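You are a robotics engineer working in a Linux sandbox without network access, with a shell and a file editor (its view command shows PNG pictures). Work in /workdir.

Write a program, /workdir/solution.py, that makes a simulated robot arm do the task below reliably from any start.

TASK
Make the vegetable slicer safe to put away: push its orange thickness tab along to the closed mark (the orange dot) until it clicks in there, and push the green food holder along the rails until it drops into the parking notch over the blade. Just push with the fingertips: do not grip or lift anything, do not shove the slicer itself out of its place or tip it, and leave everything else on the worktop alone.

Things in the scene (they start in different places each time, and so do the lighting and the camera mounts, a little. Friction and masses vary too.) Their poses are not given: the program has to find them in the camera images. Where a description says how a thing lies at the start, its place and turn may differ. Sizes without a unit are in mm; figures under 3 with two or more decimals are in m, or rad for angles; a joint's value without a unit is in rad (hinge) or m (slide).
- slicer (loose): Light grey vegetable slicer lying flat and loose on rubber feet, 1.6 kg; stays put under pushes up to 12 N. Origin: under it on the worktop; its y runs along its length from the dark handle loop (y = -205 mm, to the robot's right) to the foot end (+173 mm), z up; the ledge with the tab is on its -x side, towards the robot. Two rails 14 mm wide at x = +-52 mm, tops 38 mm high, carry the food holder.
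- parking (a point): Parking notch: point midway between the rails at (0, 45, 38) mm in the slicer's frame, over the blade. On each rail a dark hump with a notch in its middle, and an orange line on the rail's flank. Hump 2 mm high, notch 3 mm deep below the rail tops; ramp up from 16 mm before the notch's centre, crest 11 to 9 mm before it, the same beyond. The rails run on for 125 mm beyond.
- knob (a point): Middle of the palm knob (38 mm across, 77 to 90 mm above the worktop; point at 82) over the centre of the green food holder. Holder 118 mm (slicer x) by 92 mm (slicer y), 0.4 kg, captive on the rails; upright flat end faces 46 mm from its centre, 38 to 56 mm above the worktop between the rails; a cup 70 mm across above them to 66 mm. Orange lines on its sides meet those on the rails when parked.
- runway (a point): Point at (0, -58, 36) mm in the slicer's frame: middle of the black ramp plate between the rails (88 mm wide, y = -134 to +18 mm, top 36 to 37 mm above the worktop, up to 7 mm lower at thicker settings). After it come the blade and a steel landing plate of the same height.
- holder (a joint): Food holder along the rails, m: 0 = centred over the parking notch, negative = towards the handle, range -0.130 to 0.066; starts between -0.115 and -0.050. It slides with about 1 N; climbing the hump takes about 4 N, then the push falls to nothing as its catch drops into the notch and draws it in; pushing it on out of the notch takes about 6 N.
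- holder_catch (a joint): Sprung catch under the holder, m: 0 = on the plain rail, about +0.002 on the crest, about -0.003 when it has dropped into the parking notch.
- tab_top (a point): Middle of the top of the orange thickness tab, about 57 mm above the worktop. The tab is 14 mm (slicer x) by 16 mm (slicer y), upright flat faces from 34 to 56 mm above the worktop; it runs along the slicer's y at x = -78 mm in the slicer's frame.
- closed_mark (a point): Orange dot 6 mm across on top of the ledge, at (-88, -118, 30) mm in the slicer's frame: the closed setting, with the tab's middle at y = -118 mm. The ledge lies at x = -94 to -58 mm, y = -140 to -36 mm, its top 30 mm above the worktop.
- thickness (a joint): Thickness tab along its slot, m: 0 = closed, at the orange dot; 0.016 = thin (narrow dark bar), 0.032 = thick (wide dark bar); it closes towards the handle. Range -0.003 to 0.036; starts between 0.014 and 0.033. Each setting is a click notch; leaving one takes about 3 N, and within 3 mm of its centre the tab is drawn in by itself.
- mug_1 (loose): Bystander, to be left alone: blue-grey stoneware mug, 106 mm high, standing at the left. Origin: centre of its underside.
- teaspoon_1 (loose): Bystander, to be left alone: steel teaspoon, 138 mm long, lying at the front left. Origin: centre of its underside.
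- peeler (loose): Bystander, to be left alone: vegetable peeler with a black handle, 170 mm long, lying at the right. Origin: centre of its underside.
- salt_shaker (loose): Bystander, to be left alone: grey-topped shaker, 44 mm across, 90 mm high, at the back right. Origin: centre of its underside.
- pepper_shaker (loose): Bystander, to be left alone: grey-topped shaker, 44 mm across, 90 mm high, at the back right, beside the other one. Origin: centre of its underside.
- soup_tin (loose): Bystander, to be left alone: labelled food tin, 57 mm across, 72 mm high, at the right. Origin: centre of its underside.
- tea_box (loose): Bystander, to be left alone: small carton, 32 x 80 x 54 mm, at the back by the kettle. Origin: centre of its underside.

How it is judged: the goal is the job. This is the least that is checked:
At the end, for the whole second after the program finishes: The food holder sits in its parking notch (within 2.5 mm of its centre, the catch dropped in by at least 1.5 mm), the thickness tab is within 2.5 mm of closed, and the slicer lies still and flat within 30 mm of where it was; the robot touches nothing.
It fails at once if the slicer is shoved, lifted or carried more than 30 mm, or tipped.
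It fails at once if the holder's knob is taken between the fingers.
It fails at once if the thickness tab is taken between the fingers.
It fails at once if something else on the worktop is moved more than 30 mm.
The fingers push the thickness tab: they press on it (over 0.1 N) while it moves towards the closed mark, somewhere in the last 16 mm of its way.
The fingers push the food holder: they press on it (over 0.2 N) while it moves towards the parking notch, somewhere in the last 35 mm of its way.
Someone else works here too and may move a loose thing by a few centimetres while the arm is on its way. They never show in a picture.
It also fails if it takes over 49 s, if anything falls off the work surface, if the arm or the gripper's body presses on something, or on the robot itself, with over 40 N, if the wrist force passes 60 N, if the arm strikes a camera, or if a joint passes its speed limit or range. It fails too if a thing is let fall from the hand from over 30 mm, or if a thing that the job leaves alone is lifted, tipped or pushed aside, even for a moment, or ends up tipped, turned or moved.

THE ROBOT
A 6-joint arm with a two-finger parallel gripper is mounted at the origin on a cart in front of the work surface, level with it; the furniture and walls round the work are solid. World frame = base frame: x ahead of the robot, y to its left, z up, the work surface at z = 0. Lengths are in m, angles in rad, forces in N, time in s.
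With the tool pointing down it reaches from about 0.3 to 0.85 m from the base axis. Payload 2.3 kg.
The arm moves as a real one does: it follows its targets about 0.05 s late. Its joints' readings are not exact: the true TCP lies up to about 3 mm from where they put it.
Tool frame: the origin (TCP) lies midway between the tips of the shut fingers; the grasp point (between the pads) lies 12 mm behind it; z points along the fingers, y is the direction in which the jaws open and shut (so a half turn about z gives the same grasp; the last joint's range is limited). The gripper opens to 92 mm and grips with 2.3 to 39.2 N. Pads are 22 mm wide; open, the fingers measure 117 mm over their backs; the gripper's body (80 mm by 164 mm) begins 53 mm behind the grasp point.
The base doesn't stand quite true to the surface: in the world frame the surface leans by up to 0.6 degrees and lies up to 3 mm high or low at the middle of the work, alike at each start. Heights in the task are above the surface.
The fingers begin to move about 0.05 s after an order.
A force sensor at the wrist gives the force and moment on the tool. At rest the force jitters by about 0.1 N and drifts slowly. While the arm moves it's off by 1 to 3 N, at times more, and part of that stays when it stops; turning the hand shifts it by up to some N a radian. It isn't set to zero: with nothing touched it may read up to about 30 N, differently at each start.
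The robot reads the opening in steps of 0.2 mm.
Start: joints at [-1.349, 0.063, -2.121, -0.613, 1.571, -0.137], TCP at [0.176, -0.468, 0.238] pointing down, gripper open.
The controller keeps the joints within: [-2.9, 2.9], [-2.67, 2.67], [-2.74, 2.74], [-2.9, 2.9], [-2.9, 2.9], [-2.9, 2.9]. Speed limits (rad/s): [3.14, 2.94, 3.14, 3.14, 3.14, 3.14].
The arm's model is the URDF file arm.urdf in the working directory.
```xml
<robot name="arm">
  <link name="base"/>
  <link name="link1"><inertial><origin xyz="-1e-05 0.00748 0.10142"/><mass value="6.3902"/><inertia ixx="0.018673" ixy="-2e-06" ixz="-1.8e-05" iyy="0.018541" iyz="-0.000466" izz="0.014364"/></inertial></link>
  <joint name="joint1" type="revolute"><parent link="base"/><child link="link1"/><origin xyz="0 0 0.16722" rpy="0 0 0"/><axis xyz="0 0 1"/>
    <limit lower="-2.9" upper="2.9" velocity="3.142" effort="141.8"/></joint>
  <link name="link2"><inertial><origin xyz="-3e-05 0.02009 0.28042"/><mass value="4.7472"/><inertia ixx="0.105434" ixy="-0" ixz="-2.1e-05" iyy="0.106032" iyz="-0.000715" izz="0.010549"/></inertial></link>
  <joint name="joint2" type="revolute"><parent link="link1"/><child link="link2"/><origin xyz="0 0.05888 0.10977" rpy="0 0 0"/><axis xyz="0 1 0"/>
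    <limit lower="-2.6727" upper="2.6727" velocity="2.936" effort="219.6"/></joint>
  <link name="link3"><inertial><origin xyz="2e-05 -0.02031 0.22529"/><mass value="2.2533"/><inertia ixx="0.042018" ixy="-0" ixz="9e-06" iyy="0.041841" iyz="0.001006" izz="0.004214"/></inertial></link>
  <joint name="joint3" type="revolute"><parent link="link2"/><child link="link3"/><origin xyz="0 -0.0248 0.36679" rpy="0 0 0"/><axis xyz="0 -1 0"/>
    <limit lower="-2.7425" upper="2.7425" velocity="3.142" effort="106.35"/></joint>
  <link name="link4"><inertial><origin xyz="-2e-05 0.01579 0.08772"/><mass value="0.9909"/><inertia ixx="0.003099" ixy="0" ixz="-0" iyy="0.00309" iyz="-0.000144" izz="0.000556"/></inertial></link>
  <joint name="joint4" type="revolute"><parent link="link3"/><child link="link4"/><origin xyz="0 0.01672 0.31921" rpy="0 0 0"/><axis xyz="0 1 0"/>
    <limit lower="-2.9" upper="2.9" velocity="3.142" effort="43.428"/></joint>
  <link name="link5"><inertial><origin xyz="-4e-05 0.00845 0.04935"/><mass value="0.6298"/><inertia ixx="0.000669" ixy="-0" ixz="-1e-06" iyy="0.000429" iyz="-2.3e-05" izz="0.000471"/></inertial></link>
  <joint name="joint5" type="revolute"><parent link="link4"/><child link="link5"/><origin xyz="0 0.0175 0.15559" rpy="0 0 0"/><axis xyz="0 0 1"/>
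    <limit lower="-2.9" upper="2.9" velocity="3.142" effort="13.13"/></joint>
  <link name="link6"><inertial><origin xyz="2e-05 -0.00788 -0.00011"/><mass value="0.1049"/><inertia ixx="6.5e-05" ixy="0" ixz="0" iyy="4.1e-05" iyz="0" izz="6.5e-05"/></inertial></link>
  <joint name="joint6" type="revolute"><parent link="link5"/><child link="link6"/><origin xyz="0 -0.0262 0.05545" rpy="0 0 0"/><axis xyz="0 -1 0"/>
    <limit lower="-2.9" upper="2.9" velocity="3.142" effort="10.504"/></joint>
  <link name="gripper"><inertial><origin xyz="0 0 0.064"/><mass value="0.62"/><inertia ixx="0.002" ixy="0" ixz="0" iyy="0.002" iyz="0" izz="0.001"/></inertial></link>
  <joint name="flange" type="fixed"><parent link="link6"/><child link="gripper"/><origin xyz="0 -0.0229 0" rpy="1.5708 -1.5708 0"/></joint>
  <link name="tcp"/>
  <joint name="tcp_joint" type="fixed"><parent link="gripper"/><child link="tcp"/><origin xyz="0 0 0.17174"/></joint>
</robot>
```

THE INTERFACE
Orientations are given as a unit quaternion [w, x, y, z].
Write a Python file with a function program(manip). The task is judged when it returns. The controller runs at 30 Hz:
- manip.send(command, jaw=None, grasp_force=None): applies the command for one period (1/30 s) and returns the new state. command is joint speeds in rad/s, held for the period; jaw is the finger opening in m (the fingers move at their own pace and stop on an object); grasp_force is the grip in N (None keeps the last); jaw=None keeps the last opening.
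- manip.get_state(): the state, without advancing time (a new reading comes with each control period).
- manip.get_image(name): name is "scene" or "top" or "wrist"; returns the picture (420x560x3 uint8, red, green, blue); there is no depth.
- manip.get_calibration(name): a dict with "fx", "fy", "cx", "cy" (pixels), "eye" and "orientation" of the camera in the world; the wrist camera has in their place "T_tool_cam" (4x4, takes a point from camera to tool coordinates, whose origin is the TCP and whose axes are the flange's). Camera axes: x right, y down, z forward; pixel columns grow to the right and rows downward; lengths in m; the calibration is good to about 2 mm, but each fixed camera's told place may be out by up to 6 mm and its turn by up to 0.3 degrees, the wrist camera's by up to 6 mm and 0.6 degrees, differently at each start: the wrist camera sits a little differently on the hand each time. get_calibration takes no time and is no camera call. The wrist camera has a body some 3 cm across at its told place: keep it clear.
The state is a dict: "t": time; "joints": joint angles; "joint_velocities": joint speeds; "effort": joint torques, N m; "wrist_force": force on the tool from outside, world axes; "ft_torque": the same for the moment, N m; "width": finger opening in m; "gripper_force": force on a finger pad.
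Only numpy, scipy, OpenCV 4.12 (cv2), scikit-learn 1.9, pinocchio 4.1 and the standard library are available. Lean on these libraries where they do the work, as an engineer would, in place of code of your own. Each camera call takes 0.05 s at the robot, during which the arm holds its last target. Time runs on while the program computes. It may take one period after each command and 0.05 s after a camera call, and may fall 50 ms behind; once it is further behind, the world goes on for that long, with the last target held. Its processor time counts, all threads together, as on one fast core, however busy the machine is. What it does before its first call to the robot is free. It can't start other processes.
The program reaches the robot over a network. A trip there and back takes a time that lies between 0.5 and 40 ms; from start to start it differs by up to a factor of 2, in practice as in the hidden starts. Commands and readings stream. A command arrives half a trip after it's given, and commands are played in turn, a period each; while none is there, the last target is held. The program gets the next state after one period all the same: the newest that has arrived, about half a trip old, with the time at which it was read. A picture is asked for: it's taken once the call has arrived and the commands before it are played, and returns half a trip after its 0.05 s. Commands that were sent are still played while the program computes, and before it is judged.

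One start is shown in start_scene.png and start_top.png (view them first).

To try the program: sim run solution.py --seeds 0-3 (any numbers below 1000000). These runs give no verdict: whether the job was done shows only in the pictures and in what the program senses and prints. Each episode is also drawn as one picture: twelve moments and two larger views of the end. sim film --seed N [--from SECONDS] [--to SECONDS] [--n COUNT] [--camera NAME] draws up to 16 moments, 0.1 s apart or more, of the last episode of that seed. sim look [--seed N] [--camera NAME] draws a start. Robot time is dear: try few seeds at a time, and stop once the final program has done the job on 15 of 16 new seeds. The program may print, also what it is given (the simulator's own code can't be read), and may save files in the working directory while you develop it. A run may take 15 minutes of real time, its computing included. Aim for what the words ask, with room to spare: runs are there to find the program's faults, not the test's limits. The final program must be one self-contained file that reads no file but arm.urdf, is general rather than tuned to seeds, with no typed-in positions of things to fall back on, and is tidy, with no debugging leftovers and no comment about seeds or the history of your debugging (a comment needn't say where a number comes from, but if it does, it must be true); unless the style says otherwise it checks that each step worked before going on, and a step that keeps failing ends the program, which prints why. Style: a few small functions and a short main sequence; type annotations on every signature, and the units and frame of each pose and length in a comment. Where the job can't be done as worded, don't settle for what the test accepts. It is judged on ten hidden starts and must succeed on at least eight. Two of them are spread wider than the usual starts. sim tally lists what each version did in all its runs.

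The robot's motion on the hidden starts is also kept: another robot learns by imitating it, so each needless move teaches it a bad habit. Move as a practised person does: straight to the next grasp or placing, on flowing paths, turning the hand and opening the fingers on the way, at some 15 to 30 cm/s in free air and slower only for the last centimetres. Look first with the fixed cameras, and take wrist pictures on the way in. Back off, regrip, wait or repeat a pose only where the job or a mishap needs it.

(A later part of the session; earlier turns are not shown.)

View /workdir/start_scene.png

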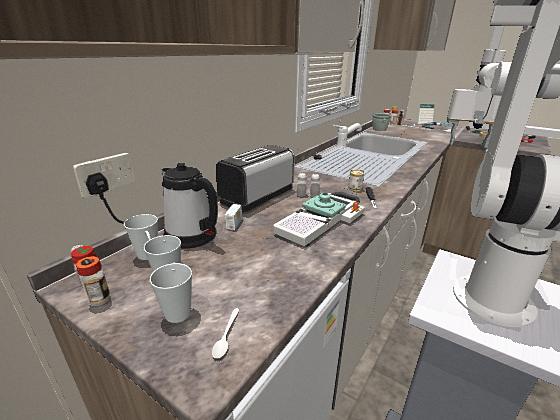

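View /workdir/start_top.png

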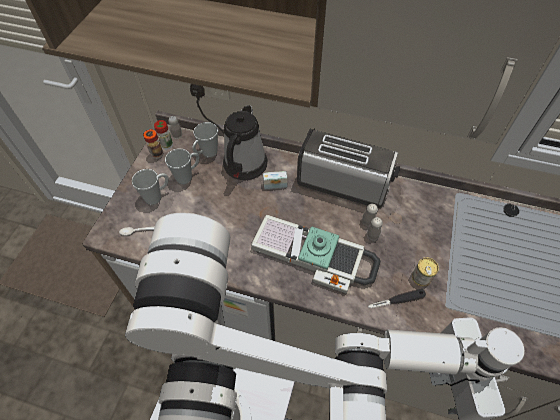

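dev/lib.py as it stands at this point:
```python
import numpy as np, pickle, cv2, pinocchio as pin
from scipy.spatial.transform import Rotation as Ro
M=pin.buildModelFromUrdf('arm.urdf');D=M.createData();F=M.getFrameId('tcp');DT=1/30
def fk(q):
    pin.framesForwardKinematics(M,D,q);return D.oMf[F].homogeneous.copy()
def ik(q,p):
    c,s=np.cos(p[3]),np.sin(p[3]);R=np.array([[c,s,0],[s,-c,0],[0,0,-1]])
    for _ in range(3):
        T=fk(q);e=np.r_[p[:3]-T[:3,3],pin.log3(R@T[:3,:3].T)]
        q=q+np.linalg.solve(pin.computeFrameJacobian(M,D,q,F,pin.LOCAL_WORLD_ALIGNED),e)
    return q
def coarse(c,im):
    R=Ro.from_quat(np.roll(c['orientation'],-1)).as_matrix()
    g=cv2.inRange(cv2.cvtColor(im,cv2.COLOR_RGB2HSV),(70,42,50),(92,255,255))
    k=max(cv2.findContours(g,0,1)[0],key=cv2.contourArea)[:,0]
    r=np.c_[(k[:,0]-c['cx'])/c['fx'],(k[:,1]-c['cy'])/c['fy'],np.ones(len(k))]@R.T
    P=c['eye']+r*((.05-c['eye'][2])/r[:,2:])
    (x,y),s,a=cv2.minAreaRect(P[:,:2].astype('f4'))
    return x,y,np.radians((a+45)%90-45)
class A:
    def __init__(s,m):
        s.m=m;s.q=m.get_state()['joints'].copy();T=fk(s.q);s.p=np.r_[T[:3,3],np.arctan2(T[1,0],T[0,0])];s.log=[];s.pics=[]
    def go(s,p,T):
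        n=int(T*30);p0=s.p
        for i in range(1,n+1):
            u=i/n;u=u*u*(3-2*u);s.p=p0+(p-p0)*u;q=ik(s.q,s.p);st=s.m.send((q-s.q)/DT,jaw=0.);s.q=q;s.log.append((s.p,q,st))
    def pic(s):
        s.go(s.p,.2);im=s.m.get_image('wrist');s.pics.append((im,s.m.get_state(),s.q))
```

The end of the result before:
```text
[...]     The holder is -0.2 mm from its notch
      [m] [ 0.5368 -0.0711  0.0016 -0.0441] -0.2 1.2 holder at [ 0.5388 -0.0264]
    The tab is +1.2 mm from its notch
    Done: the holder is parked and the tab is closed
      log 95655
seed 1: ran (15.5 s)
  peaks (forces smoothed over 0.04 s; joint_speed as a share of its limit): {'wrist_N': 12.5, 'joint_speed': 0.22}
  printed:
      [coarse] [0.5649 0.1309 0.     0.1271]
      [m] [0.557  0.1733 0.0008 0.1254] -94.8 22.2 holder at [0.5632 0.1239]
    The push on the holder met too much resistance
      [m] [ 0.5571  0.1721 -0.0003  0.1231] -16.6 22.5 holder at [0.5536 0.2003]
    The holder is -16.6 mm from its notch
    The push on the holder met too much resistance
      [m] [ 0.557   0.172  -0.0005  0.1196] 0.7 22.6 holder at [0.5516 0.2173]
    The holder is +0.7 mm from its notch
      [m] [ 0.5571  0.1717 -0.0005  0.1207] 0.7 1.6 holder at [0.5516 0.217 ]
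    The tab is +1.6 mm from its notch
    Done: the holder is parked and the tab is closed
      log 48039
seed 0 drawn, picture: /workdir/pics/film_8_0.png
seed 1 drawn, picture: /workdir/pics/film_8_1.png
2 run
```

```bash
cd /workdir; cat > dev/f.py <<'E'
import sys;sys.path.insert(0,'dev')
from lib import *
np.set_printoptions(precision=1,suppress=True,linewidth=160,floatmode='fixed')
log,pics=pickle.load(open(f'dev/r_{sys.argv[1]}.pkl','rb'));P=np.array(eval(sys.argv[2]));R=pin.rpy.rpyToMatrix(0,0,P[3])
f0=pics[2][3]['wrist_force'];m0=pics[2][3]['ft_torque'];q=pics[0][3]['joints'].copy()
for c,s in log:
    q=q+c/30;p=(fk(s['joints'])[:3,3]-P[:3])@R*1e3
    if p[2]<60: print(round(s['t'],2),(fk(q)[:3,3]-P[:3])@R*1e3,p,(s['wrist_force']-f0)@R,round(s['width']*1e3,1),round(s['gripper_force'],1))
E
python3 dev/f.py 95655 0.5371,-0.0713,0.0026,-0.044; python3 dev/f.py 48039 0.557,0.1733,0.0008,0.1254 | head -110
```

```bash
cd /workdir; sim film --seed 0 --from 3.5 --to 14.6 --n 16 --camera wrist
```

```text
3.54 [-19.3 -84.7  55.6] [-18.7 -85.4  59.8] [ 0.2  0.0 -0.6] 0.5 0.0
3.58 [-19.3 -84.5  53.1] [-18.6 -85.5  57.5] [ 0.0 -0.1 -0.1] 0.5 0.0
3.61 [-19.3 -84.0  51.0] [-18.4 -85.5  55.5] [-0.1  0.2 -0.5] 0.5 0.0
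3.64 [-19.3 -83.1  49.2] [-18.2 -85.5  53.5] [-0.2 -0.3 -0.3] 0.5 0.0
3.67 [-19.4 -81.8  47.8] [-18.1 -85.1  51.7] [-0.2 -0.2  0.1] 0.5 0.0
3.71 [-19.4 -80.0  46.9] [-18.2 -84.4  49.9] [ 0.0 -0.6  0.0] 0.5 0.0
3.74 [-19.4 -77.9  46.4] [-18.3 -83.1  48.3] [-0.1 -0.5 -0.1] 0.5 0.0
3.77 [-19.4 -75.5  46.1] [-18.6 -81.3  47.1] [ 0.1 -0.6  0.1] 0.5 0.0
3.81 [-19.4 -72.9  46.0] [-18.8 -79.0  46.3] [ 0.1 -0.4 -0.4] 0.5 0.0
3.84 [-19.4 -70.3  46.0] [-18.9 -76.4  46.0] [ 0.2 -0.2  0.2] 0.5 0.0
3.88 [-19.5 -67.6  46.0] [-19.0 -73.6  45.9] [0.3 0.1 0.1] 0.5 0.0
3.91 [-19.5 -65.0  46.0] [-19.0 -71.1  46.1] [ 2.5 -4.4 -3.7] 0.5 2.1
3.94 [-19.5 -62.3  46.0] [-19.1 -68.6  46.4] [ 0.7 -5.7 -5.3] 0.5 2.7
3.98 [-19.5 -59.6  46.0] [-19.2 -65.9  46.6] [ 0.8 -5.6 -4.7] 0.5 2.6
4.01 [-19.6 -57.0  46.0] [-19.2 -63.2  46.7] [ 0.6 -5.1 -4.8] 0.5 2.6
4.04 [-19.6 -54.3  46.0] [-19.3 -60.6  46.8] [ 0.7 -5.6 -4.5] 0.5 2.7
4.08 [-19.6 -51.6  46.0] [-19.3 -57.9  46.8] [ 1.2 -5.8 -4.9] 0.5 2.7
4.11 [-19.6 -49.0  46.0] [-19.3 -55.2  46.8] [ 1.7 -5.7 -5.2] 0.5 2.7
4.14 [-19.6 -46.3  46.0] [-19.3 -52.6  46.8] [ 1.1 -6.3 -5.3] 0.5 2.7
4.17 [-19.7 -43.6  46.0] [-19.3 -49.9  46.8] [ 0.8 -6.0 -4.5] 0.5 2.7
4.21 [-19.7 -41.0  46.0] [-19.3 -47.2  46.8] [ 1.0 -5.8 -4.2] 0.5 2.7
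4.24 [-19.7 -38.3  46.0] [-19.3 -44.6  46.8] [ 0.8 -5.9 -3.9] 0.5 2.7
4.28 [-19.7 -35.8  46.0] [-19.3 -41.9  46.8] [ 1.1 -5.7 -4.1] 0.5 2.7
4.31 [-19.7 -33.3  46.0] [-19.3 -39.3  46.8] [ 1.2 -5.5 -5.0] 0.5 2.6
4.34 [-19.8 -31.1  46.0] [-19.4 -36.7  46.8] [ 1.0 -5.6 -5.1] 0.5 2.6
4.38 [-19.8 -29.1  46.0] [-19.4 -34.2  46.8] [ 1.1 -4.8 -4.8] 0.5 2.5
4.41 [-19.8 -27.4  46.0] [-19.4 -31.8  46.8] [ 1.0 -4.4 -4.3] 0.5 2.4
4.44 [-19.8 -25.8  46.0] [-19.4 -29.7  46.8] [ 0.6 -3.6 -3.0] 0.5 1.6
4.47 [-19.8 -24.5  46.0] [-19.4 -27.9  46.9] [  0.0 -10.1  -3.3] 0.5 4.9
4.51 [-19.8 -25.4  46.9] [-19.5 -27.0  47.0] [ 0.6 -9.5 -5.1] 0.5 4.5
4.54 [-19.8 -28.3  49.8] [-19.5 -26.0  47.0] [ 0.4 -6.6 -5.6] 0.5 3.6
4.58 [-19.8 -32.0  53.5] [-19.7 -25.7  47.3] [ 1.9 -4.7 -4.6] 0.5 2.5
4.61 [-19.7 -35.0  56.5] [-20.3 -26.2  48.1] [ 0.1  1.4 -0.5] 0.5 0.0
4.64 [-19.7 -36.3  57.8] [-21.1 -28.4  50.1] [ 0.3  0.5 -0.9] 0.5 0.0
4.67 [-19.7 -36.5  58.0] [-21.2 -31.5  53.5] [-0.4 -0.7 -0.5] 0.5 0.0
4.71 [-19.7 -36.5  58.1] [-19.9 -34.2  57.7] [-0.4 -1.2  0.8] 0.5 0.0
7.32 [-20.4 -38.4  54.5] [-21.0 -39.2  57.6] [ 0.1  0.2 -0.0] 0.5 0.0
7.35 [-20.4 -38.3  52.0] [-20.8 -39.2  55.3] [0.4 0.2 0.5] 0.5 0.0
7.38 [-20.4 -38.1  49.9] [-20.4 -39.3  53.3] [0.1 0.0 0.4] 0.5 0.0
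7.42 [-20.4 -37.7  48.0] [-20.1 -39.2  51.4] [-0.3  0.1  0.3] 0.5 0.0
7.45 [-20.4 -37.1  46.7] [-19.9 -39.0  49.7] [0.0 0.2 0.2] 0.5 0.0
7.48 [-20.4 -36.4  45.7] [-19.8 -38.7  48.0] [0.2 0.2 0.1] 0.5 0.0
7.52 [-20.4 -35.5  45.1] [-19.9 -38.0  46.5] [0.2 0.0 0.1] 0.5 0.0
7.55 [-20.4 -34.4  44.9] [-20.0 -37.2  45.4] [0.3 0.2 0.0] 0.5 0.0
7.58 [-20.4 -33.3  44.8] [-20.1 -36.1  44.7] [ 0.4  0.1 -0.2] 0.5 0.0
7.62 [-20.4 -32.2  44.7] [-20.1 -35.0  44.4] [ 0.0  0.1 -0.1] 0.5 0.0
7.65 [-20.4 -31.0  44.7] [-20.1 -33.8  44.5] [-0.1 -0.1  0.1] 0.5 0.0
7.68 [-20.4 -29.8  44.7] [-20.0 -32.5  44.8] [-0.3  0.0  0.3] 0.5 0.0
7.72 [-20.4 -28.7  44.7] [-19.9 -31.2  45.1] [0.2 0.3 0.0] 0.5 0.0
7.75 [-20.4 -27.5  44.7] [-19.7 -30.0  45.5] [-0.2  0.2  0.2] 0.5 0.0
7.78 [-20.4 -26.3  44.7] [-19.6 -28.8  45.8] [ 0.3  0.4 -0.0] 0.5 0.0
7.82 [-20.4 -25.2  44.7] [-19.4 -27.6  46.0] [0.2 0.4 0.2] 0.5 0.0
7.85 [-20.4 -24.0  44.7] [-19.4 -26.4  46.1] [0.2 0.1 0.4] 0.5 0.0
7.88 [-20.4 -22.8  44.7] [-19.4 -25.5  46.1] [ 0.8 -2.6  0.1] 0.5 1.3
7.92 [-20.4 -21.7  44.7] [-19.4 -24.9  46.1] [ 1.1 -5.7 -0.6] 0.5 3.1
7.95 [-20.4 -20.5  44.7] [-19.4 -24.2  46.1] [ 0.7 -7.6 -0.8] 0.5 3.7
7.98 [-20.4 -19.3  44.7] [-19.4 -23.4  46.1] [-0.2 -8.3  0.1] 0.5 4.0
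8.02 [-20.4 -18.2  44.7] [-19.4 -22.3  46.1] [-0.8 -5.8  1.5] 0.5 2.6
8.05 [-20.4 -17.0  44.7] [-19.4 -21.1  46.1] [-1.4 -6.9  2.4] 0.5 3.7
8.08 [-20.4 -15.8  44.7] [-19.4 -20.3  46.1] [ 0.1 -9.8  0.8] 0.5 5.1
8.12 [-20.4 -14.7  44.7] [-19.5 -19.6  46.2] [  0.7 -10.2  -0.8] 0.5 4.9
8.15 [-20.4 -15.6  45.7] [-19.4 -18.0  46.1] [-1.5 -5.3  1.4] 0.5 2.5
8.18 [-20.4 -18.5  48.5] [-19.4 -16.4  46.0] [-0.7 -0.1  0.7] 0.5 0.4
8.22 [-20.4 -22.2  52.3] [-19.6 -15.7  46.3] [0.0 0.9 0.3] 0.5 0.0
8.25 [-20.4 -25.2  55.3] [-20.6 -16.7  46.9] [ 0.3  0.7 -0.4] 0.5 0.0
8.28 [-20.4 -26.5  56.6] [-21.9 -19.1  48.6] [ 0.0  0.7 -1.1] 0.5 0.0
8.32 [-20.4 -26.7  56.7] [-22.1 -22.2  52.0] [-0.5 -0.4 -0.3] 0.5 0.0
8.35 [-20.4 -26.7  56.8] [-21.0 -24.9  56.1] [-0.8 -1.4  1.0] 0.5 0.0
8.38 [-20.4 -26.7  57.1] [-19.4 -26.6  59.7] [-0.1 -0.7  1.8] 0.5 0.0
10.89 [-78.4 -55.9  56.3] [-79.6 -56.0  59.3] [ 0.3 -0.2  0.1] 0.5 0.0
10.93 [-78.4 -56.0  53.7] [-79.5 -56.0  56.7] [ 0.2 -0.3 -0.3] 0.5 0.0
10.96 [-78.4 -56.1  51.4] [-79.3 -56.1  54.4] [ 0.5  0.1 -0.1] 0.5 0.0
10.99 [-78.4 -56.4  49.3] [-79.1 -56.2  52.3] [-0.0  0.1 -0.0] 0.5 0.0
11.03 [-78.4 -56.8  47.7] [-78.9 -56.2  50.3] [ 0.2 -0.1  0.5] 0.5 0.0
11.06 [-78.4 -57.5  46.5] [-79.0 -56.3  48.3] [0.4 0.2 0.3] 0.5 0.0
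11.09 [-78.4 -58.3  45.7] [-79.1 -56.5  46.5] [ 0.2 -0.1  0.0] 0.5 0.0
11.12 [-78.4 -59.3  45.2] [-79.5 -56.9  45.0] [-0.2  0.0 -0.0] 0.5 0.0
11.16 [-78.4 -60.3  45.1] [-79.8 -57.6  43.9] [-0.5  0.5 -0.3] 0.5 0.0
11.19 [-78.4 -61.5  45.0] [-79.9 -58.5  43.4] [-0.4  0.5 -0.3] 0.5 0.0
11.22 [-78.4 -62.6  45.0] [-79.6 -59.7  43.6] [-0.1  0.4 -0.1] 0.5 0.0
11.26 [-78.4 -63.8  45.0] [-79.2 -61.1  44.1] [-0.4 -0.2  0.1] 0.5 0.0
11.29 [-78.4 -65.0  45.0] [-78.6 -62.5  44.8] [-0.3 -0.1  0.1] 0.5 0.0
11.32 [-78.4 -66.1  45.0] [-78.0 -64.0  45.5] [-0.5 -0.1  0.2] 0.5 0.0
11.36 [-78.4 -67.3  45.0] [-77.5 -65.5  46.2] [-0.2  0.0  0.3] 0.5 0.0
11.39 [-78.4 -68.5  45.0] [-77.2 -66.8  46.6] [0.1 0.0 0.4] 0.5 0.0
11.43 [-78.4 -69.6  45.0] [-77.1 -67.9  46.7] [-0.5  4.4  1.2] 0.5 2.2
11.46 [-78.4 -70.8  45.0] [-77.0 -68.6  46.7] [-0.6  5.0  3.3] 0.5 2.3
11.49 [-78.4 -72.0  45.0] [-77.1 -69.6  46.7] [-0.6  5.6  2.3] 0.5 2.6
11.53 [-78.4 -73.1  45.0] [-77.1 -70.6  46.7] [-0.0  6.2  2.3] 0.5 2.9
11.56 [-78.4 -74.3  45.0] [-77.1 -71.8  46.7] [0.6 3.4 0.8] 0.5 1.6
11.59 [-78.4 -75.5  45.0] [-77.2 -73.1  46.7] [0.8 3.5 0.9] 0.5 1.5
11.62 [-78.4 -76.6  45.0] [-77.1 -74.4  46.7] [0.6 2.8 1.5] 0.5 1.4
11.66 [-78.4 -77.8  45.0] [-77.1 -75.8  46.7] [0.5 2.6 2.5] 0.5 1.3
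11.69 [-78.4 -79.0  45.0] [-77.1 -77.1  46.7] [-0.1  2.3  3.2] 0.5 1.3
11.72 [-78.4 -80.1  45.0] [-77.1 -78.4  46.6] [0.6 1.7 2.5] 0.5 1.0
11.76 [-78.4 -81.3  45.0] [-77.2 -79.7  46.5] [0.6 1.7 2.4] 0.5 1.0
11.79 [-78.4 -82.5  45.0] [-77.3 -80.9  46.3] [0.7 0.8 0.7] 0.5 0.4
11.82 [-78.4 -83.6  45.0] [-77.5 -82.2  46.1] [-0.1  0.0  0.5] 0.5 0.0
11.86 [-78.4 -84.8  45.0] [-77.7 -83.3  45.9] [0.2 2.7 3.2] 0.5 1.4
11.89 [-78.4 -86.0  45.0] [-77.5 -84.1  45.9] [-0.8  5.1  5.1] 0.5 2.6
11.93 [-78.4 -87.1  45.0] [-77.5 -85.1  45.9] [-0.7  4.7  5.5] 0.5 2.4
11.96 [-78.4 -88.3  45.0] [-77.5 -86.1  45.9] [-0.6  6.0  6.0] 0.5 3.2
11.99 [-78.4 -89.5  45.0] [-77.5 -87.2  45.9] [-0.4  3.5  4.0] 0.5 1.7
12.03 [-78.4 -90.6  45.0] [-77.6 -88.4  45.9] [-0.0  3.3  3.4] 0.5 1.7
12.06 [-78.4 -91.8  45.0] [-77.6 -89.7  45.9] [0.1 3.3 3.2] 0.5 1.4
12.09 [-78.4 -93.0  45.0] [-77.6 -91.0  45.9] [0.4 3.0 3.2] 0.5 1.3
12.12 [-78.4 -94.1  45.0] [-77.6 -92.2  45.9] [0.5 2.6 2.9] 0.5 1.3
12.16 [-78.4 -95.2  45.0] [-77.6 -93.4  45.8] [0.5 2.6 2.2] 0.5 1.1
12.19 [-78.4 -96.3  45.0] [-77.7 -94.7  45.7] [0.8 2.2 2.2] 0.5 1.2
12.22 [-78.4 -97.2  45.0] [-77.7 -95.8  45.7] [0.6 1.8 1.9] 0.5 0.8
12.26 [-78.4 -97.9  45.0] [-77.8 -97.0  45.6] [0.5 1.2 0.6] 0.5 0.3
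12.29 [-78.4 -98.4  45.0] [-77.9 -98.0  45.5] [-0.1  0.2  0.2] 0.5 0.0
12.32 [-78.4 -98.8  45.0] [-78.1 -98.8  45.4] [-0.1  0.4  0.2] 0.5 0.0
12.36 [-78.4 -99.0  45.0] [-78.1 -99.4  45.4] [0.1 2.3 1.5] 0.5 1.0
12.39 [-78.4 -99.0  45.0] [-78.0 -99.6  45.4] [-0.5  2.7  1.9] 0.5 1.3
12.43 [-78.4 -99.1  45.0] [-78.0 -99.6  45.4] [-0.5  2.9  2.1] 0.5 1.3
12.46 [-78.4 -99.1  45.0] [-78.0 -99.6  45.4] [-0.7  2.8  2.2] 0.5 1.2
12.49 [-78.4 -99.0  45.0] [-78.0 -99.6  45.4] [-0.5  2.8  2.4] 0.5 1.2
12.53 [-78.4 -98.9  45.3] [-78.0 -99.6  45.4] [-0.6  2.7  2.2] 0.5 1.2
12.56 [-78.4 -98.6  45.9] [-78.0 -99.6  45.4] [-0.5  2.6  2.7] 0.5 1.2
12.59 [-78.4 -97.9  47.2] [-78.1 -99.6  45.4] [0.5 2.0 1.7] 0.5 0.8
12.62 [-78.4 -96.9  49.1] [-78.4 -99.4  45.5] [-0.2  0.1 -0.1] 0.5 0.0
12.66 [-78.4 -95.4  51.9] [-78.5 -99.0  46.0] [ 0.2 -0.1 -0.0] 0.5 0.0
12.69 [-78.4 -93.6  55.4] [-78.7 -98.1  47.2] [-0.2 -0.4 -0.5] 0.5 0.0
12.72 [-78.4 -91.4  59.4] [-78.8 -96.7  49.5] [ 0.0 -0.3 -0.2] 0.5 0.0
12.76 [-78.4 -89.1  63.9] [-78.9 -94.9  52.6] [-0.2 -0.2 -0.2] 0.5 0.0
12.79 [-78.4 -86.6  68.6] [-78.9 -92.7  56.7] [-0.4  0.2 -0.5] 0.5 0.0
4.23 [ -20.0 -116.7   54.6] [ -19.5 -117.5   59.4] [ 0.0 -0.4 -0.4] 0.5 0.0
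4.27 [ -20.0 -116.3   52.3] [ -19.3 -117.5   57.1] [ 0.2 -0.3  0.0] 0.5 0.0
4.3 [ -20.0 -115.7   50.2] [ -19.1 -117.5   55.1] [ 0.1 -0.0  0.0] 0.5 0.0
4.33 [ -20.0 -114.7   48.6] [ -18.9 -117.3   53.2] [-0.2 -0.3  0.4] 0.5 0.0
4.37 [ -20.0 -113.2   47.4] [ -18.8 -116.7   51.4] [ 0.1 -0.5  0.6] 0.5 0.0
4.4 [ -20.0 -111.3   46.7] [ -18.9 -115.8   49.6] [-0.2 -0.3  0.4] 0.5 0.0
4.43 [ -20.0 -109.0   46.3] [ -19.1 -114.5   48.0] [-0.1 -0.6  0.0] 0.5 0.0
4.47 [ -20.0 -106.5   46.1] [ -19.3 -112.6   46.9] [-0.0 -0.3 -0.4] 0.5 0.0
4.5 [ -20.0 -103.9   46.0] [ -19.5 -110.4   46.2] [ 0.1 -0.1  0.2] 0.5 0.0
4.53 [ -20.0 -101.2   46.0] [ -19.5 -107.8   46.0] [ 0.1 -0.2 -0.2] 0.5 0.0
4.57 [-20.0 -98.6  46.0] [ -19.5 -104.9   46.1] [ 0.3 -0.2  0.1] 0.5 0.0
4.6 [-20.0 -95.9  46.0] [ -19.5 -102.6   46.3] [ 1.4 -5.4 -3.2] 0.5 2.0
4.63 [-20.0 -93.2  46.0] [ -19.5 -100.2   46.5] [ 1.2 -6.3 -5.4] 0.5 2.8
4.67 [-20.0 -90.6  46.0] [-19.5 -97.6  46.6] [ 0.7 -6.1 -5.5] 0.5 2.7
4.7 [-20.0 -87.9  46.0] [-19.5 -94.9  46.6] [ 1.1 -6.3 -5.6] 0.5 2.7
4.73 [-20.0 -85.2  46.0] [-19.6 -92.2  46.7] [ 1.8 -5.8 -5.1] 0.5 2.7
4.77 [-20.0 -82.6  46.0] [-19.6 -89.6  46.7] [ 2.6 -5.8 -5.0] 0.5 2.7
4.8 [-20.0 -79.9  46.0] [-19.6 -86.9  46.7] [ 3.4 -5.7 -4.6] 0.5 2.7
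4.83 [-20.0 -77.2  46.0] [-19.7 -84.2  46.7] [ 3.8 -5.8 -3.9] 0.5 2.7
4.87 [-20.0 -74.6  46.0] [-19.7 -81.6  46.8] [ 4.6 -5.8 -4.0] 0.5 2.7
4.9 [-20.0 -71.9  46.0] [-19.7 -78.9  46.8] [ 3.7 -5.8 -4.4] 0.5 2.7
4.93 [-20.0 -69.2  46.0] [-19.8 -76.2  46.9] [ 2.8 -5.9 -5.2] 0.5 2.7
4.97 [-20.0 -66.6  46.0] [-19.8 -73.6  46.9] [ 2.2 -6.4 -5.3] 0.5 2.7
5.0 [-20.0 -63.9  46.0] [-19.8 -70.9  47.0] [ 1.8 -6.2 -5.1] 0.5 2.7
5.03 [-20.0 -61.2  46.0] [-19.8 -68.2  47.1] [ 2.3 -6.0 -5.0] 0.5 2.7
5.07 [-20.0 -58.6  46.0] [-19.9 -65.5  47.1] [ 1.7 -6.0 -5.2] 0.5 2.7
5.1 [-20.0 -55.9  46.0] [-19.9 -62.9  47.2] [ 2.0 -5.5 -5.7] 0.5 2.7
5.13 [-20.0 -53.2  46.0] [-19.9 -60.2  47.2] [ 2.3 -5.8 -5.4] 0.5 2.7
5.17 [-20.0 -50.6  46.0] [-19.9 -57.5  47.3] [ 1.8 -5.9 -5.5] 0.5 2.7
5.2 [-20.0 -47.9  46.0] [-19.9 -54.9  47.2] [ 1.6 -5.7 -5.1] 0.5 2.7
5.23 [-20.0 -45.2  46.0] [-19.9 -52.2  47.3] [ 1.9 -5.2 -5.3] 0.5 2.7
5.27 [-20.0 -42.6  46.0] [-19.9 -49.5  47.3] [ 1.7 -5.7 -5.4] 0.5 2.7
5.3 [-20.0 -39.9  46.0] [-19.9 -46.9  47.3] [ 1.3 -6.1 -4.6] 0.5 2.7
5.33 [-20.0 -37.3  46.0] [-19.9 -44.2  47.3] [ 1.0 -5.9 -4.8] 0.5 2.7
5.37 [-20.0 -34.8  46.0] [-19.9 -41.6  47.3] [ 1.2 -5.9 -4.6] 0.5 2.7
5.4 [-20.0 -32.4  46.0] [-19.9 -38.9  47.3] [ 1.1 -6.1 -4.8] 0.5 2.7
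5.43 [-20.0 -30.3  46.0] [-19.9 -36.3  47.3] [ 1.4 -5.8 -5.0] 0.5 2.6
5.47 [-20.0 -28.4  46.0] [-19.9 -33.8  47.3] [ 1.1 -5.3 -4.5] 0.5 2.5
5.5 [-20.0 -26.7  46.0] [-19.9 -31.5  47.3] [ 1.1 -5.4 -4.5] 0.5 2.4
5.53 [-20.0 -25.2  46.0] [-19.9 -29.4  47.3] [ 1.5 -4.7 -4.1] 0.5 2.2
5.57 [-20.0 -23.9  46.0] [-19.8 -27.3  47.4] [-0.9 -9.9 -1.8] 0.5 4.7
5.6 [-20.0 -24.9  47.0] [-19.8 -26.7  47.4] [ -3.2 -11.8  -0.1] 0.5 6.2
5.63 [-20.0 -27.7  49.8] [-19.8 -26.3  47.4] [ -3.3 -14.1   1.3] 0.5 7.3
5.67 [-20.0 -31.5  53.6] [-19.9 -26.1  47.4] [ 3.0 -9.6 -3.5] 0.5 4.7
5.7 [-20.0 -34.5  56.6] [-20.3 -26.2  48.0] [-0.1 -0.8 -2.4] 0.5 0.6
5.73 [-20.0 -35.8  57.9] [-20.6 -27.7  49.9] [-0.4  1.4 -1.0] 0.5 0.0
5.77 [-20.0 -35.9  58.0] [-20.4 -30.8  53.3] [-0.3 -0.0 -0.8] 0.5 0.0
5.8 [-20.0 -35.9  58.1] [-19.5 -33.4  57.5] [-0.1 -0.8 -0.1] 0.5 0.0
8.42 [-20.1 -39.7  54.8] [-20.3 -39.9  58.8] [-0.0  0.0  0.2] 0.5 0.0
8.45 [-20.1 -39.6  52.4] [-20.1 -39.9  56.4] [ 0.2  0.1 -0.4] 0.5 0.0
8.48 [-20.1 -39.4  50.2] [-19.8 -39.9  54.4] [ 0.1  0.2 -0.3] 0.5 0.0
8.52 [-20.1 -39.1  48.3] [-19.5 -39.9  52.6] [-0.4  0.1  0.2] 0.5 0.0
8.55 [-20.1 -38.5  46.9] [-19.4 -39.9  50.8] [-0.1  0.3  0.2] 0.5 0.0
8.58 [-20.1 -37.8  46.0] [-19.4 -39.9  49.0] [ 0.0  0.1 -0.2] 0.5 0.0
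8.62 [-20.1 -36.9  45.4] [-19.5 -39.7  47.3] [ 0.0  0.1 -0.4] 0.5 0.0
8.65 [-20.1 -35.8  45.1] [-19.8 -39.2  45.9] [-0.2 -0.1 -0.2] 0.5 0.0
8.68 [-20.1 -34.7  45.0] [-20.1 -38.3  44.9] [-0.0 -0.2 -0.5] 0.5 0.0
8.72 [-20.1 -33.6  45.0] [-20.3 -37.3  44.4] [-0.2 -0.2 -0.4] 0.5 0.0
8.75 [-20.1 -32.4  45.0] [-20.5 -36.0  44.3] [ 0.0 -0.2 -0.1] 0.5 0.0
8.78 [-20.1 -31.2  45.0] [-20.4 -34.7  44.5] [-0.0 -0.1 -0.3] 0.5 0.0
8.82 [-20.1 -30.1  45.0] [-20.3 -33.3  44.8] [-0.2 -0.4  0.1] 0.5 0.0
8.85 [-20.1 -28.9  45.0] [-20.0 -31.9  45.3] [-0.1 -0.3  0.1] 0.5 0.0
8.88 [-20.1 -27.7  45.0] [-19.7 -30.6  45.7] [-0.3 -0.3  0.0] 0.5 0.0
8.92 [-20.1 -26.6  45.0] [-19.3 -29.3  46.0] [-0.6  0.1 -0.1] 0.5 0.0
8.95 [-20.1 -25.4  45.0] [-19.1 -28.0  46.3] [-0.2 -0.0 -0.3] 0.5 0.0
8.98 [-20.1 -24.2  45.0] [-18.9 -26.8  46.5] [-0.2 -0.1 -0.1] 0.5 0.0
9.02 [-20.1 -23.1  45.0] [-18.9 -26.0  46.6] [-0.5 -3.4 -1.1] 0.5 1.6
9.05 [-20.1 -21.9  45.0] [-18.9 -25.4  46.6] [ 0.7 -6.7 -1.1] 0.5 3.2
9.08 [-20.1 -20.7  45.0] [-18.9 -24.7  46.6] [ 0.4 -8.0 -1.6] 0.5 3.8
9.12 [-20.1 -19.6  45.0] [-18.9 -23.8  46.6] [-0.1 -8.6 -1.2] 0.5 4.0
9.15 [-20.1 -18.4  45.0] [-18.9 -22.7  46.6] [ 0.1 -5.0 -0.7] 0.5 2.1
9.18 [-20.1 -17.2  45.0] [-18.9 -21.5  46.6] [-0.0 -8.3 -0.9] 0.5 4.0
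9.22 [-20.1 -16.1  45.0] [-18.9 -20.8  46.6] [ -1.1 -10.7   0.5] 0.5 5.3
9.25 [-20.1 -17.1  45.9] [-18.9 -20.1  46.6] [ -1.7 -10.1   1.2] 0.5 4.9
9.28 [-20.1 -19.9  48.7] [-18.9 -18.5  46.6] [ 0.2 -3.8 -0.5] 0.5 2.3
9.32 [-20.1 -23.7  52.5] [-19.1 -17.3  46.7] [ 0.1  1.3 -0.3] 0.5 0.0
9.35 [-20.1 -26.7  55.5] [-19.6 -17.9  47.2] [-0.3  1.0 -0.7] 0.5 0.0
9.38 [-20.1 -27.9  56.8] [-20.1 -20.3  49.0] [-1.0  0.5 -1.2] 0.5 0.0
9.42 [-20.1 -28.1  57.0] [-20.0 -23.5  52.4] [-0.5 -0.0 -1.0] 0.5 0.0
9.45 [-20.1 -28.1  57.0] [-19.2 -26.2  56.6] [-0.5 -0.3  0.1] 0.5 0.0
12.03 [-78.5 -67.3  55.5] [-79.9 -67.8  58.6] [ 0.4 -0.3 -0.1] 0.5 0.0
12.07 [-78.5 -67.3  53.0] [-79.8 -67.8  55.9] [ 0.1 -0.0 -0.4] 0.5 0.0
12.1 [-78.5 -67.5  50.7] [-79.6 -67.8  53.6] [ 0.5  0.3 -0.7] 0.5 0.0
12.13 [-78.5 -67.8  48.7] [-79.4 -67.8  51.6] [-0.0  0.0 -0.3] 0.5 0.0
12.17 [-78.5 -68.3  47.1] [-79.1 -67.8  49.7] [-0.0  0.2 -0.3] 0.5 0.0
12.2 [-78.5 -68.9  46.0] [-79.0 -67.9  47.9] [-0.0  0.4  0.1] 0.5 0.0
12.23 [-78.5 -69.8  45.3] [-79.0 -68.1  46.3] [-0.2  0.6  0.1] 0.5 0.0
12.27 [-78.5 -70.8  44.9] [-79.0 -68.6  45.0] [-0.1  0.4 -0.4] 0.5 0.0
12.3 [-78.6 -71.9  44.8] [-79.0 -69.3  44.2] [0.1 0.3 0.1] 0.5 0.0
12.33 [-78.6 -73.1  44.7] [-78.9 -70.2  43.8] [ 0.1 -0.3 -0.2] 0.5 0.0
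12.37 [-78.6 -74.2  44.7] [-78.7 -71.4  43.9] [-0.3 -0.1 -0.2] 0.5 0.0
12.4 [-78.6 -75.4  44.7] [-78.4 -72.6  44.3] [-0.1 -0.3  0.2] 0.5 0.0
12.43 [-78.6 -76.6  44.7] [-78.0 -73.9  44.8] [-0.2 -0.3  0.2] 0.5 0.0
12.47 [-78.6 -77.7  44.7] [-77.7 -75.2  45.3] [-0.1  0.2  0.5] 0.5 0.0
12.5 [-78.6 -78.9  44.7] [-77.5 -76.4  45.7] [-0.2  0.2  0.5] 0.5 0.0
12.53 [-78.6 -80.1  44.7] [-77.4 -77.7  46.0] [-0.2 -0.0  0.4] 0.5 0.0
12.57 [-78.6 -81.2  44.7] [-77.4 -78.8  46.1] [ 0.6  1.3 -1.1] 0.5 0.8
12.6 [-78.6 -82.4  44.7] [-77.5 -79.8  46.0] [ 1.2  2.6 -0.1] 0.5 1.1
12.63 [-78.6 -83.6  44.7] [-77.5 -81.0  46.0] [ 0.8  1.3 -0.1] 0.5 0.5
12.67 [-78.6 -84.7  44.7] [-77.5 -82.2  46.0] [0.2 0.5 0.5] 0.5 0.1
12.7 [-78.6 -85.9  44.7] [-77.5 -83.4  46.0] [-0.2  1.8  1.4] 0.5 0.8
12.73 [-78.6 -87.1  44.7] [-77.5 -84.3  46.0] [-0.6  4.9  2.2] 0.5 2.5
12.77 [-78.6 -88.2  44.7] [-77.5 -85.2  46.0] [-0.9  3.9  2.4] 0.5 2.0
12.8 [-78.7 -89.4  44.7] [-77.5 -86.2  46.0] [-0.5  6.0  2.9] 0.5 2.9
12.83 [-78.7 -90.6  44.7] [-77.5 -87.3  46.0] [-0.4  4.9  2.6] 0.5 2.3
12.87 [-78.7 -91.7  44.7] [-77.5 -88.6  46.0] [-0.1  4.0  2.4] 0.5 1.9
12.9 [-78.7 -92.9  44.7] [-77.5 -89.9  46.0] [0.4 3.3 2.4] 0.5 1.5
12.93 [-78.7 -94.1  44.7] [-77.5 -91.3  46.0] [0.2 3.0 2.7] 0.5 1.4
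12.97 [-78.7 -95.2  44.7] [-77.5 -92.6  46.0] [-0.1  2.8  2.8] 0.5 1.3
13.0 [-78.7 -96.4  44.7] [-77.5 -93.9  46.0] [-0.1  1.8  2.8] 0.5 1.1
```

```text
picture: /workdir/pics/part_0_0.png
```

View /workdir/pics/part_0_0.png

```bash
cd /workdir; cat > dev/e.py <<'E'
import sys,pickle,cv2,numpy as np
o=[cv2.resize(pickle.load(open(f'dev/r_{k}.pkl','rb'))[1][-1][2][130:310,:400],None,fx=4,fy=4,interpolation=cv2.INTER_CUBIC) for k in sys.argv[1:]]
cv2.imwrite('pics/m.png',np.vstack(o)[...,::-1])
E
python3 dev/e.py 95655 48039; python3 dev/f.py 48039 0.557,0.1733,0.0008,0.1254 | tail -22
```

View /workdir/pics/m.png

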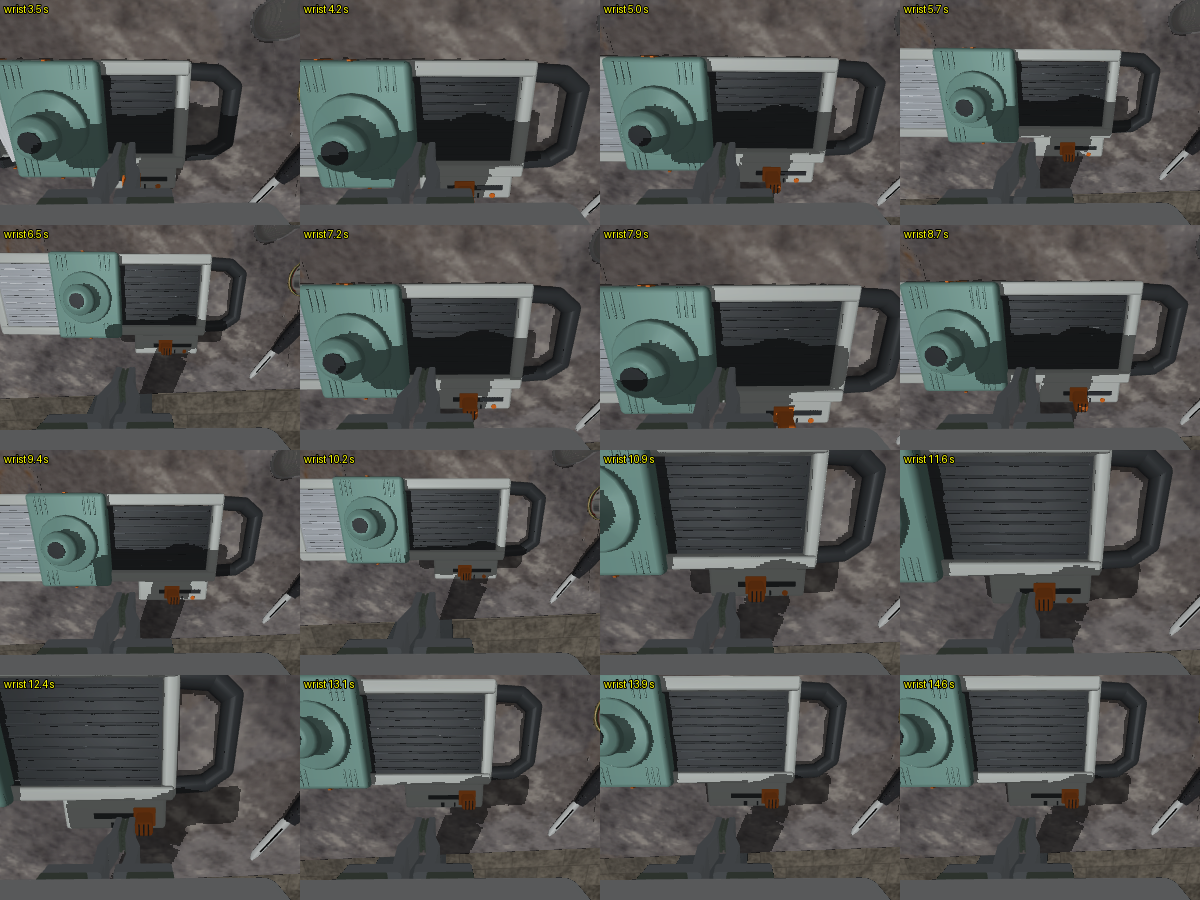

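```text
12.97 [-78.7 -95.2  44.7] [-77.5 -92.6  46.0] [-0.1  2.8  2.8] 0.5 1.3
13.0 [-78.7 -96.4  44.7] [-77.5 -93.9  46.0] [-0.1  1.8  2.8] 0.5 1.1
13.03 [-78.7 -97.5  44.7] [-77.6 -95.2  46.0] [0.2 2.7 2.6] 0.5 1.4
13.07 [-78.7 -98.4  44.7] [-77.6 -96.4  45.9] [0.6 1.6 1.9] 0.5 0.9
13.1 [-78.7 -99.3  44.7] [-77.6 -97.7  45.9] [0.4 0.9 0.5] 0.5 0.3
13.13 [-78.7 -99.9  44.7] [-77.8 -98.9  45.8] [0.1 0.8 1.1] 0.5 0.6
13.17 [ -78.7 -100.4   44.7] [-77.8 -99.7  45.8] [0.3 2.9 3.4] 0.5 1.5
13.2 [ -78.7 -100.7   44.7] [ -77.7 -100.2   45.8] [-0.4  3.8  3.5] 0.5 2.0
13.23 [ -78.7 -100.8   44.7] [ -77.7 -100.5   45.8] [-0.4  4.6  3.9] 0.5 2.4
13.27 [ -78.7 -100.9   44.7] [ -77.7 -100.7   45.8] [-0.4  5.1  4.0] 0.5 2.5
13.3 [ -78.7 -100.9   44.7] [ -77.7 -100.8   45.8] [-0.6  4.7  4.4] 0.5 2.2
13.33 [ -78.7 -100.9   44.8] [ -77.7 -100.8   45.8] [-0.5  4.2  4.7] 0.5 2.0
13.37 [ -78.7 -100.8   45.0] [ -77.7 -100.8   45.8] [-0.3  4.1  4.9] 0.5 2.0
13.4 [ -78.7 -100.5   45.7] [ -77.7 -100.8   45.7] [-0.4  4.0  4.8] 0.5 2.0
13.43 [ -78.7 -100.0   47.0] [ -77.7 -100.8   45.8] [-0.4  4.1  4.0] 0.5 2.0
13.47 [-78.7 -99.3  49.1] [ -77.9 -100.9   45.8] [1.8 3.5 0.6] 0.5 1.8
13.5 [-78.7 -98.2  52.0] [ -78.4 -100.8   46.0] [ 1.8  2.3 -1.1] 0.5 1.2
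13.53 [-78.7 -96.9  55.7] [ -79.2 -100.6   46.6] [ 0.2  0.4 -1.1] 0.5 0.3
13.57 [-78.7 -95.3  60.1] [ -80.0 -100.0   48.1] [-0.2 -0.6 -0.6] 0.5 0.0
13.6 [-78.7 -93.5  64.8] [-80.4 -98.8  50.9] [-0.3 -0.7 -1.0] 0.5 0.0
13.63 [-78.7 -91.7  69.8] [-80.6 -97.4  54.9] [-0.0 -0.6 -0.9] 0.5 0.0
13.67 [-78.7 -89.9  74.8] [-80.5 -95.7  59.9] [ 0.7 -0.2 -0.5] 0.5 0.0
```

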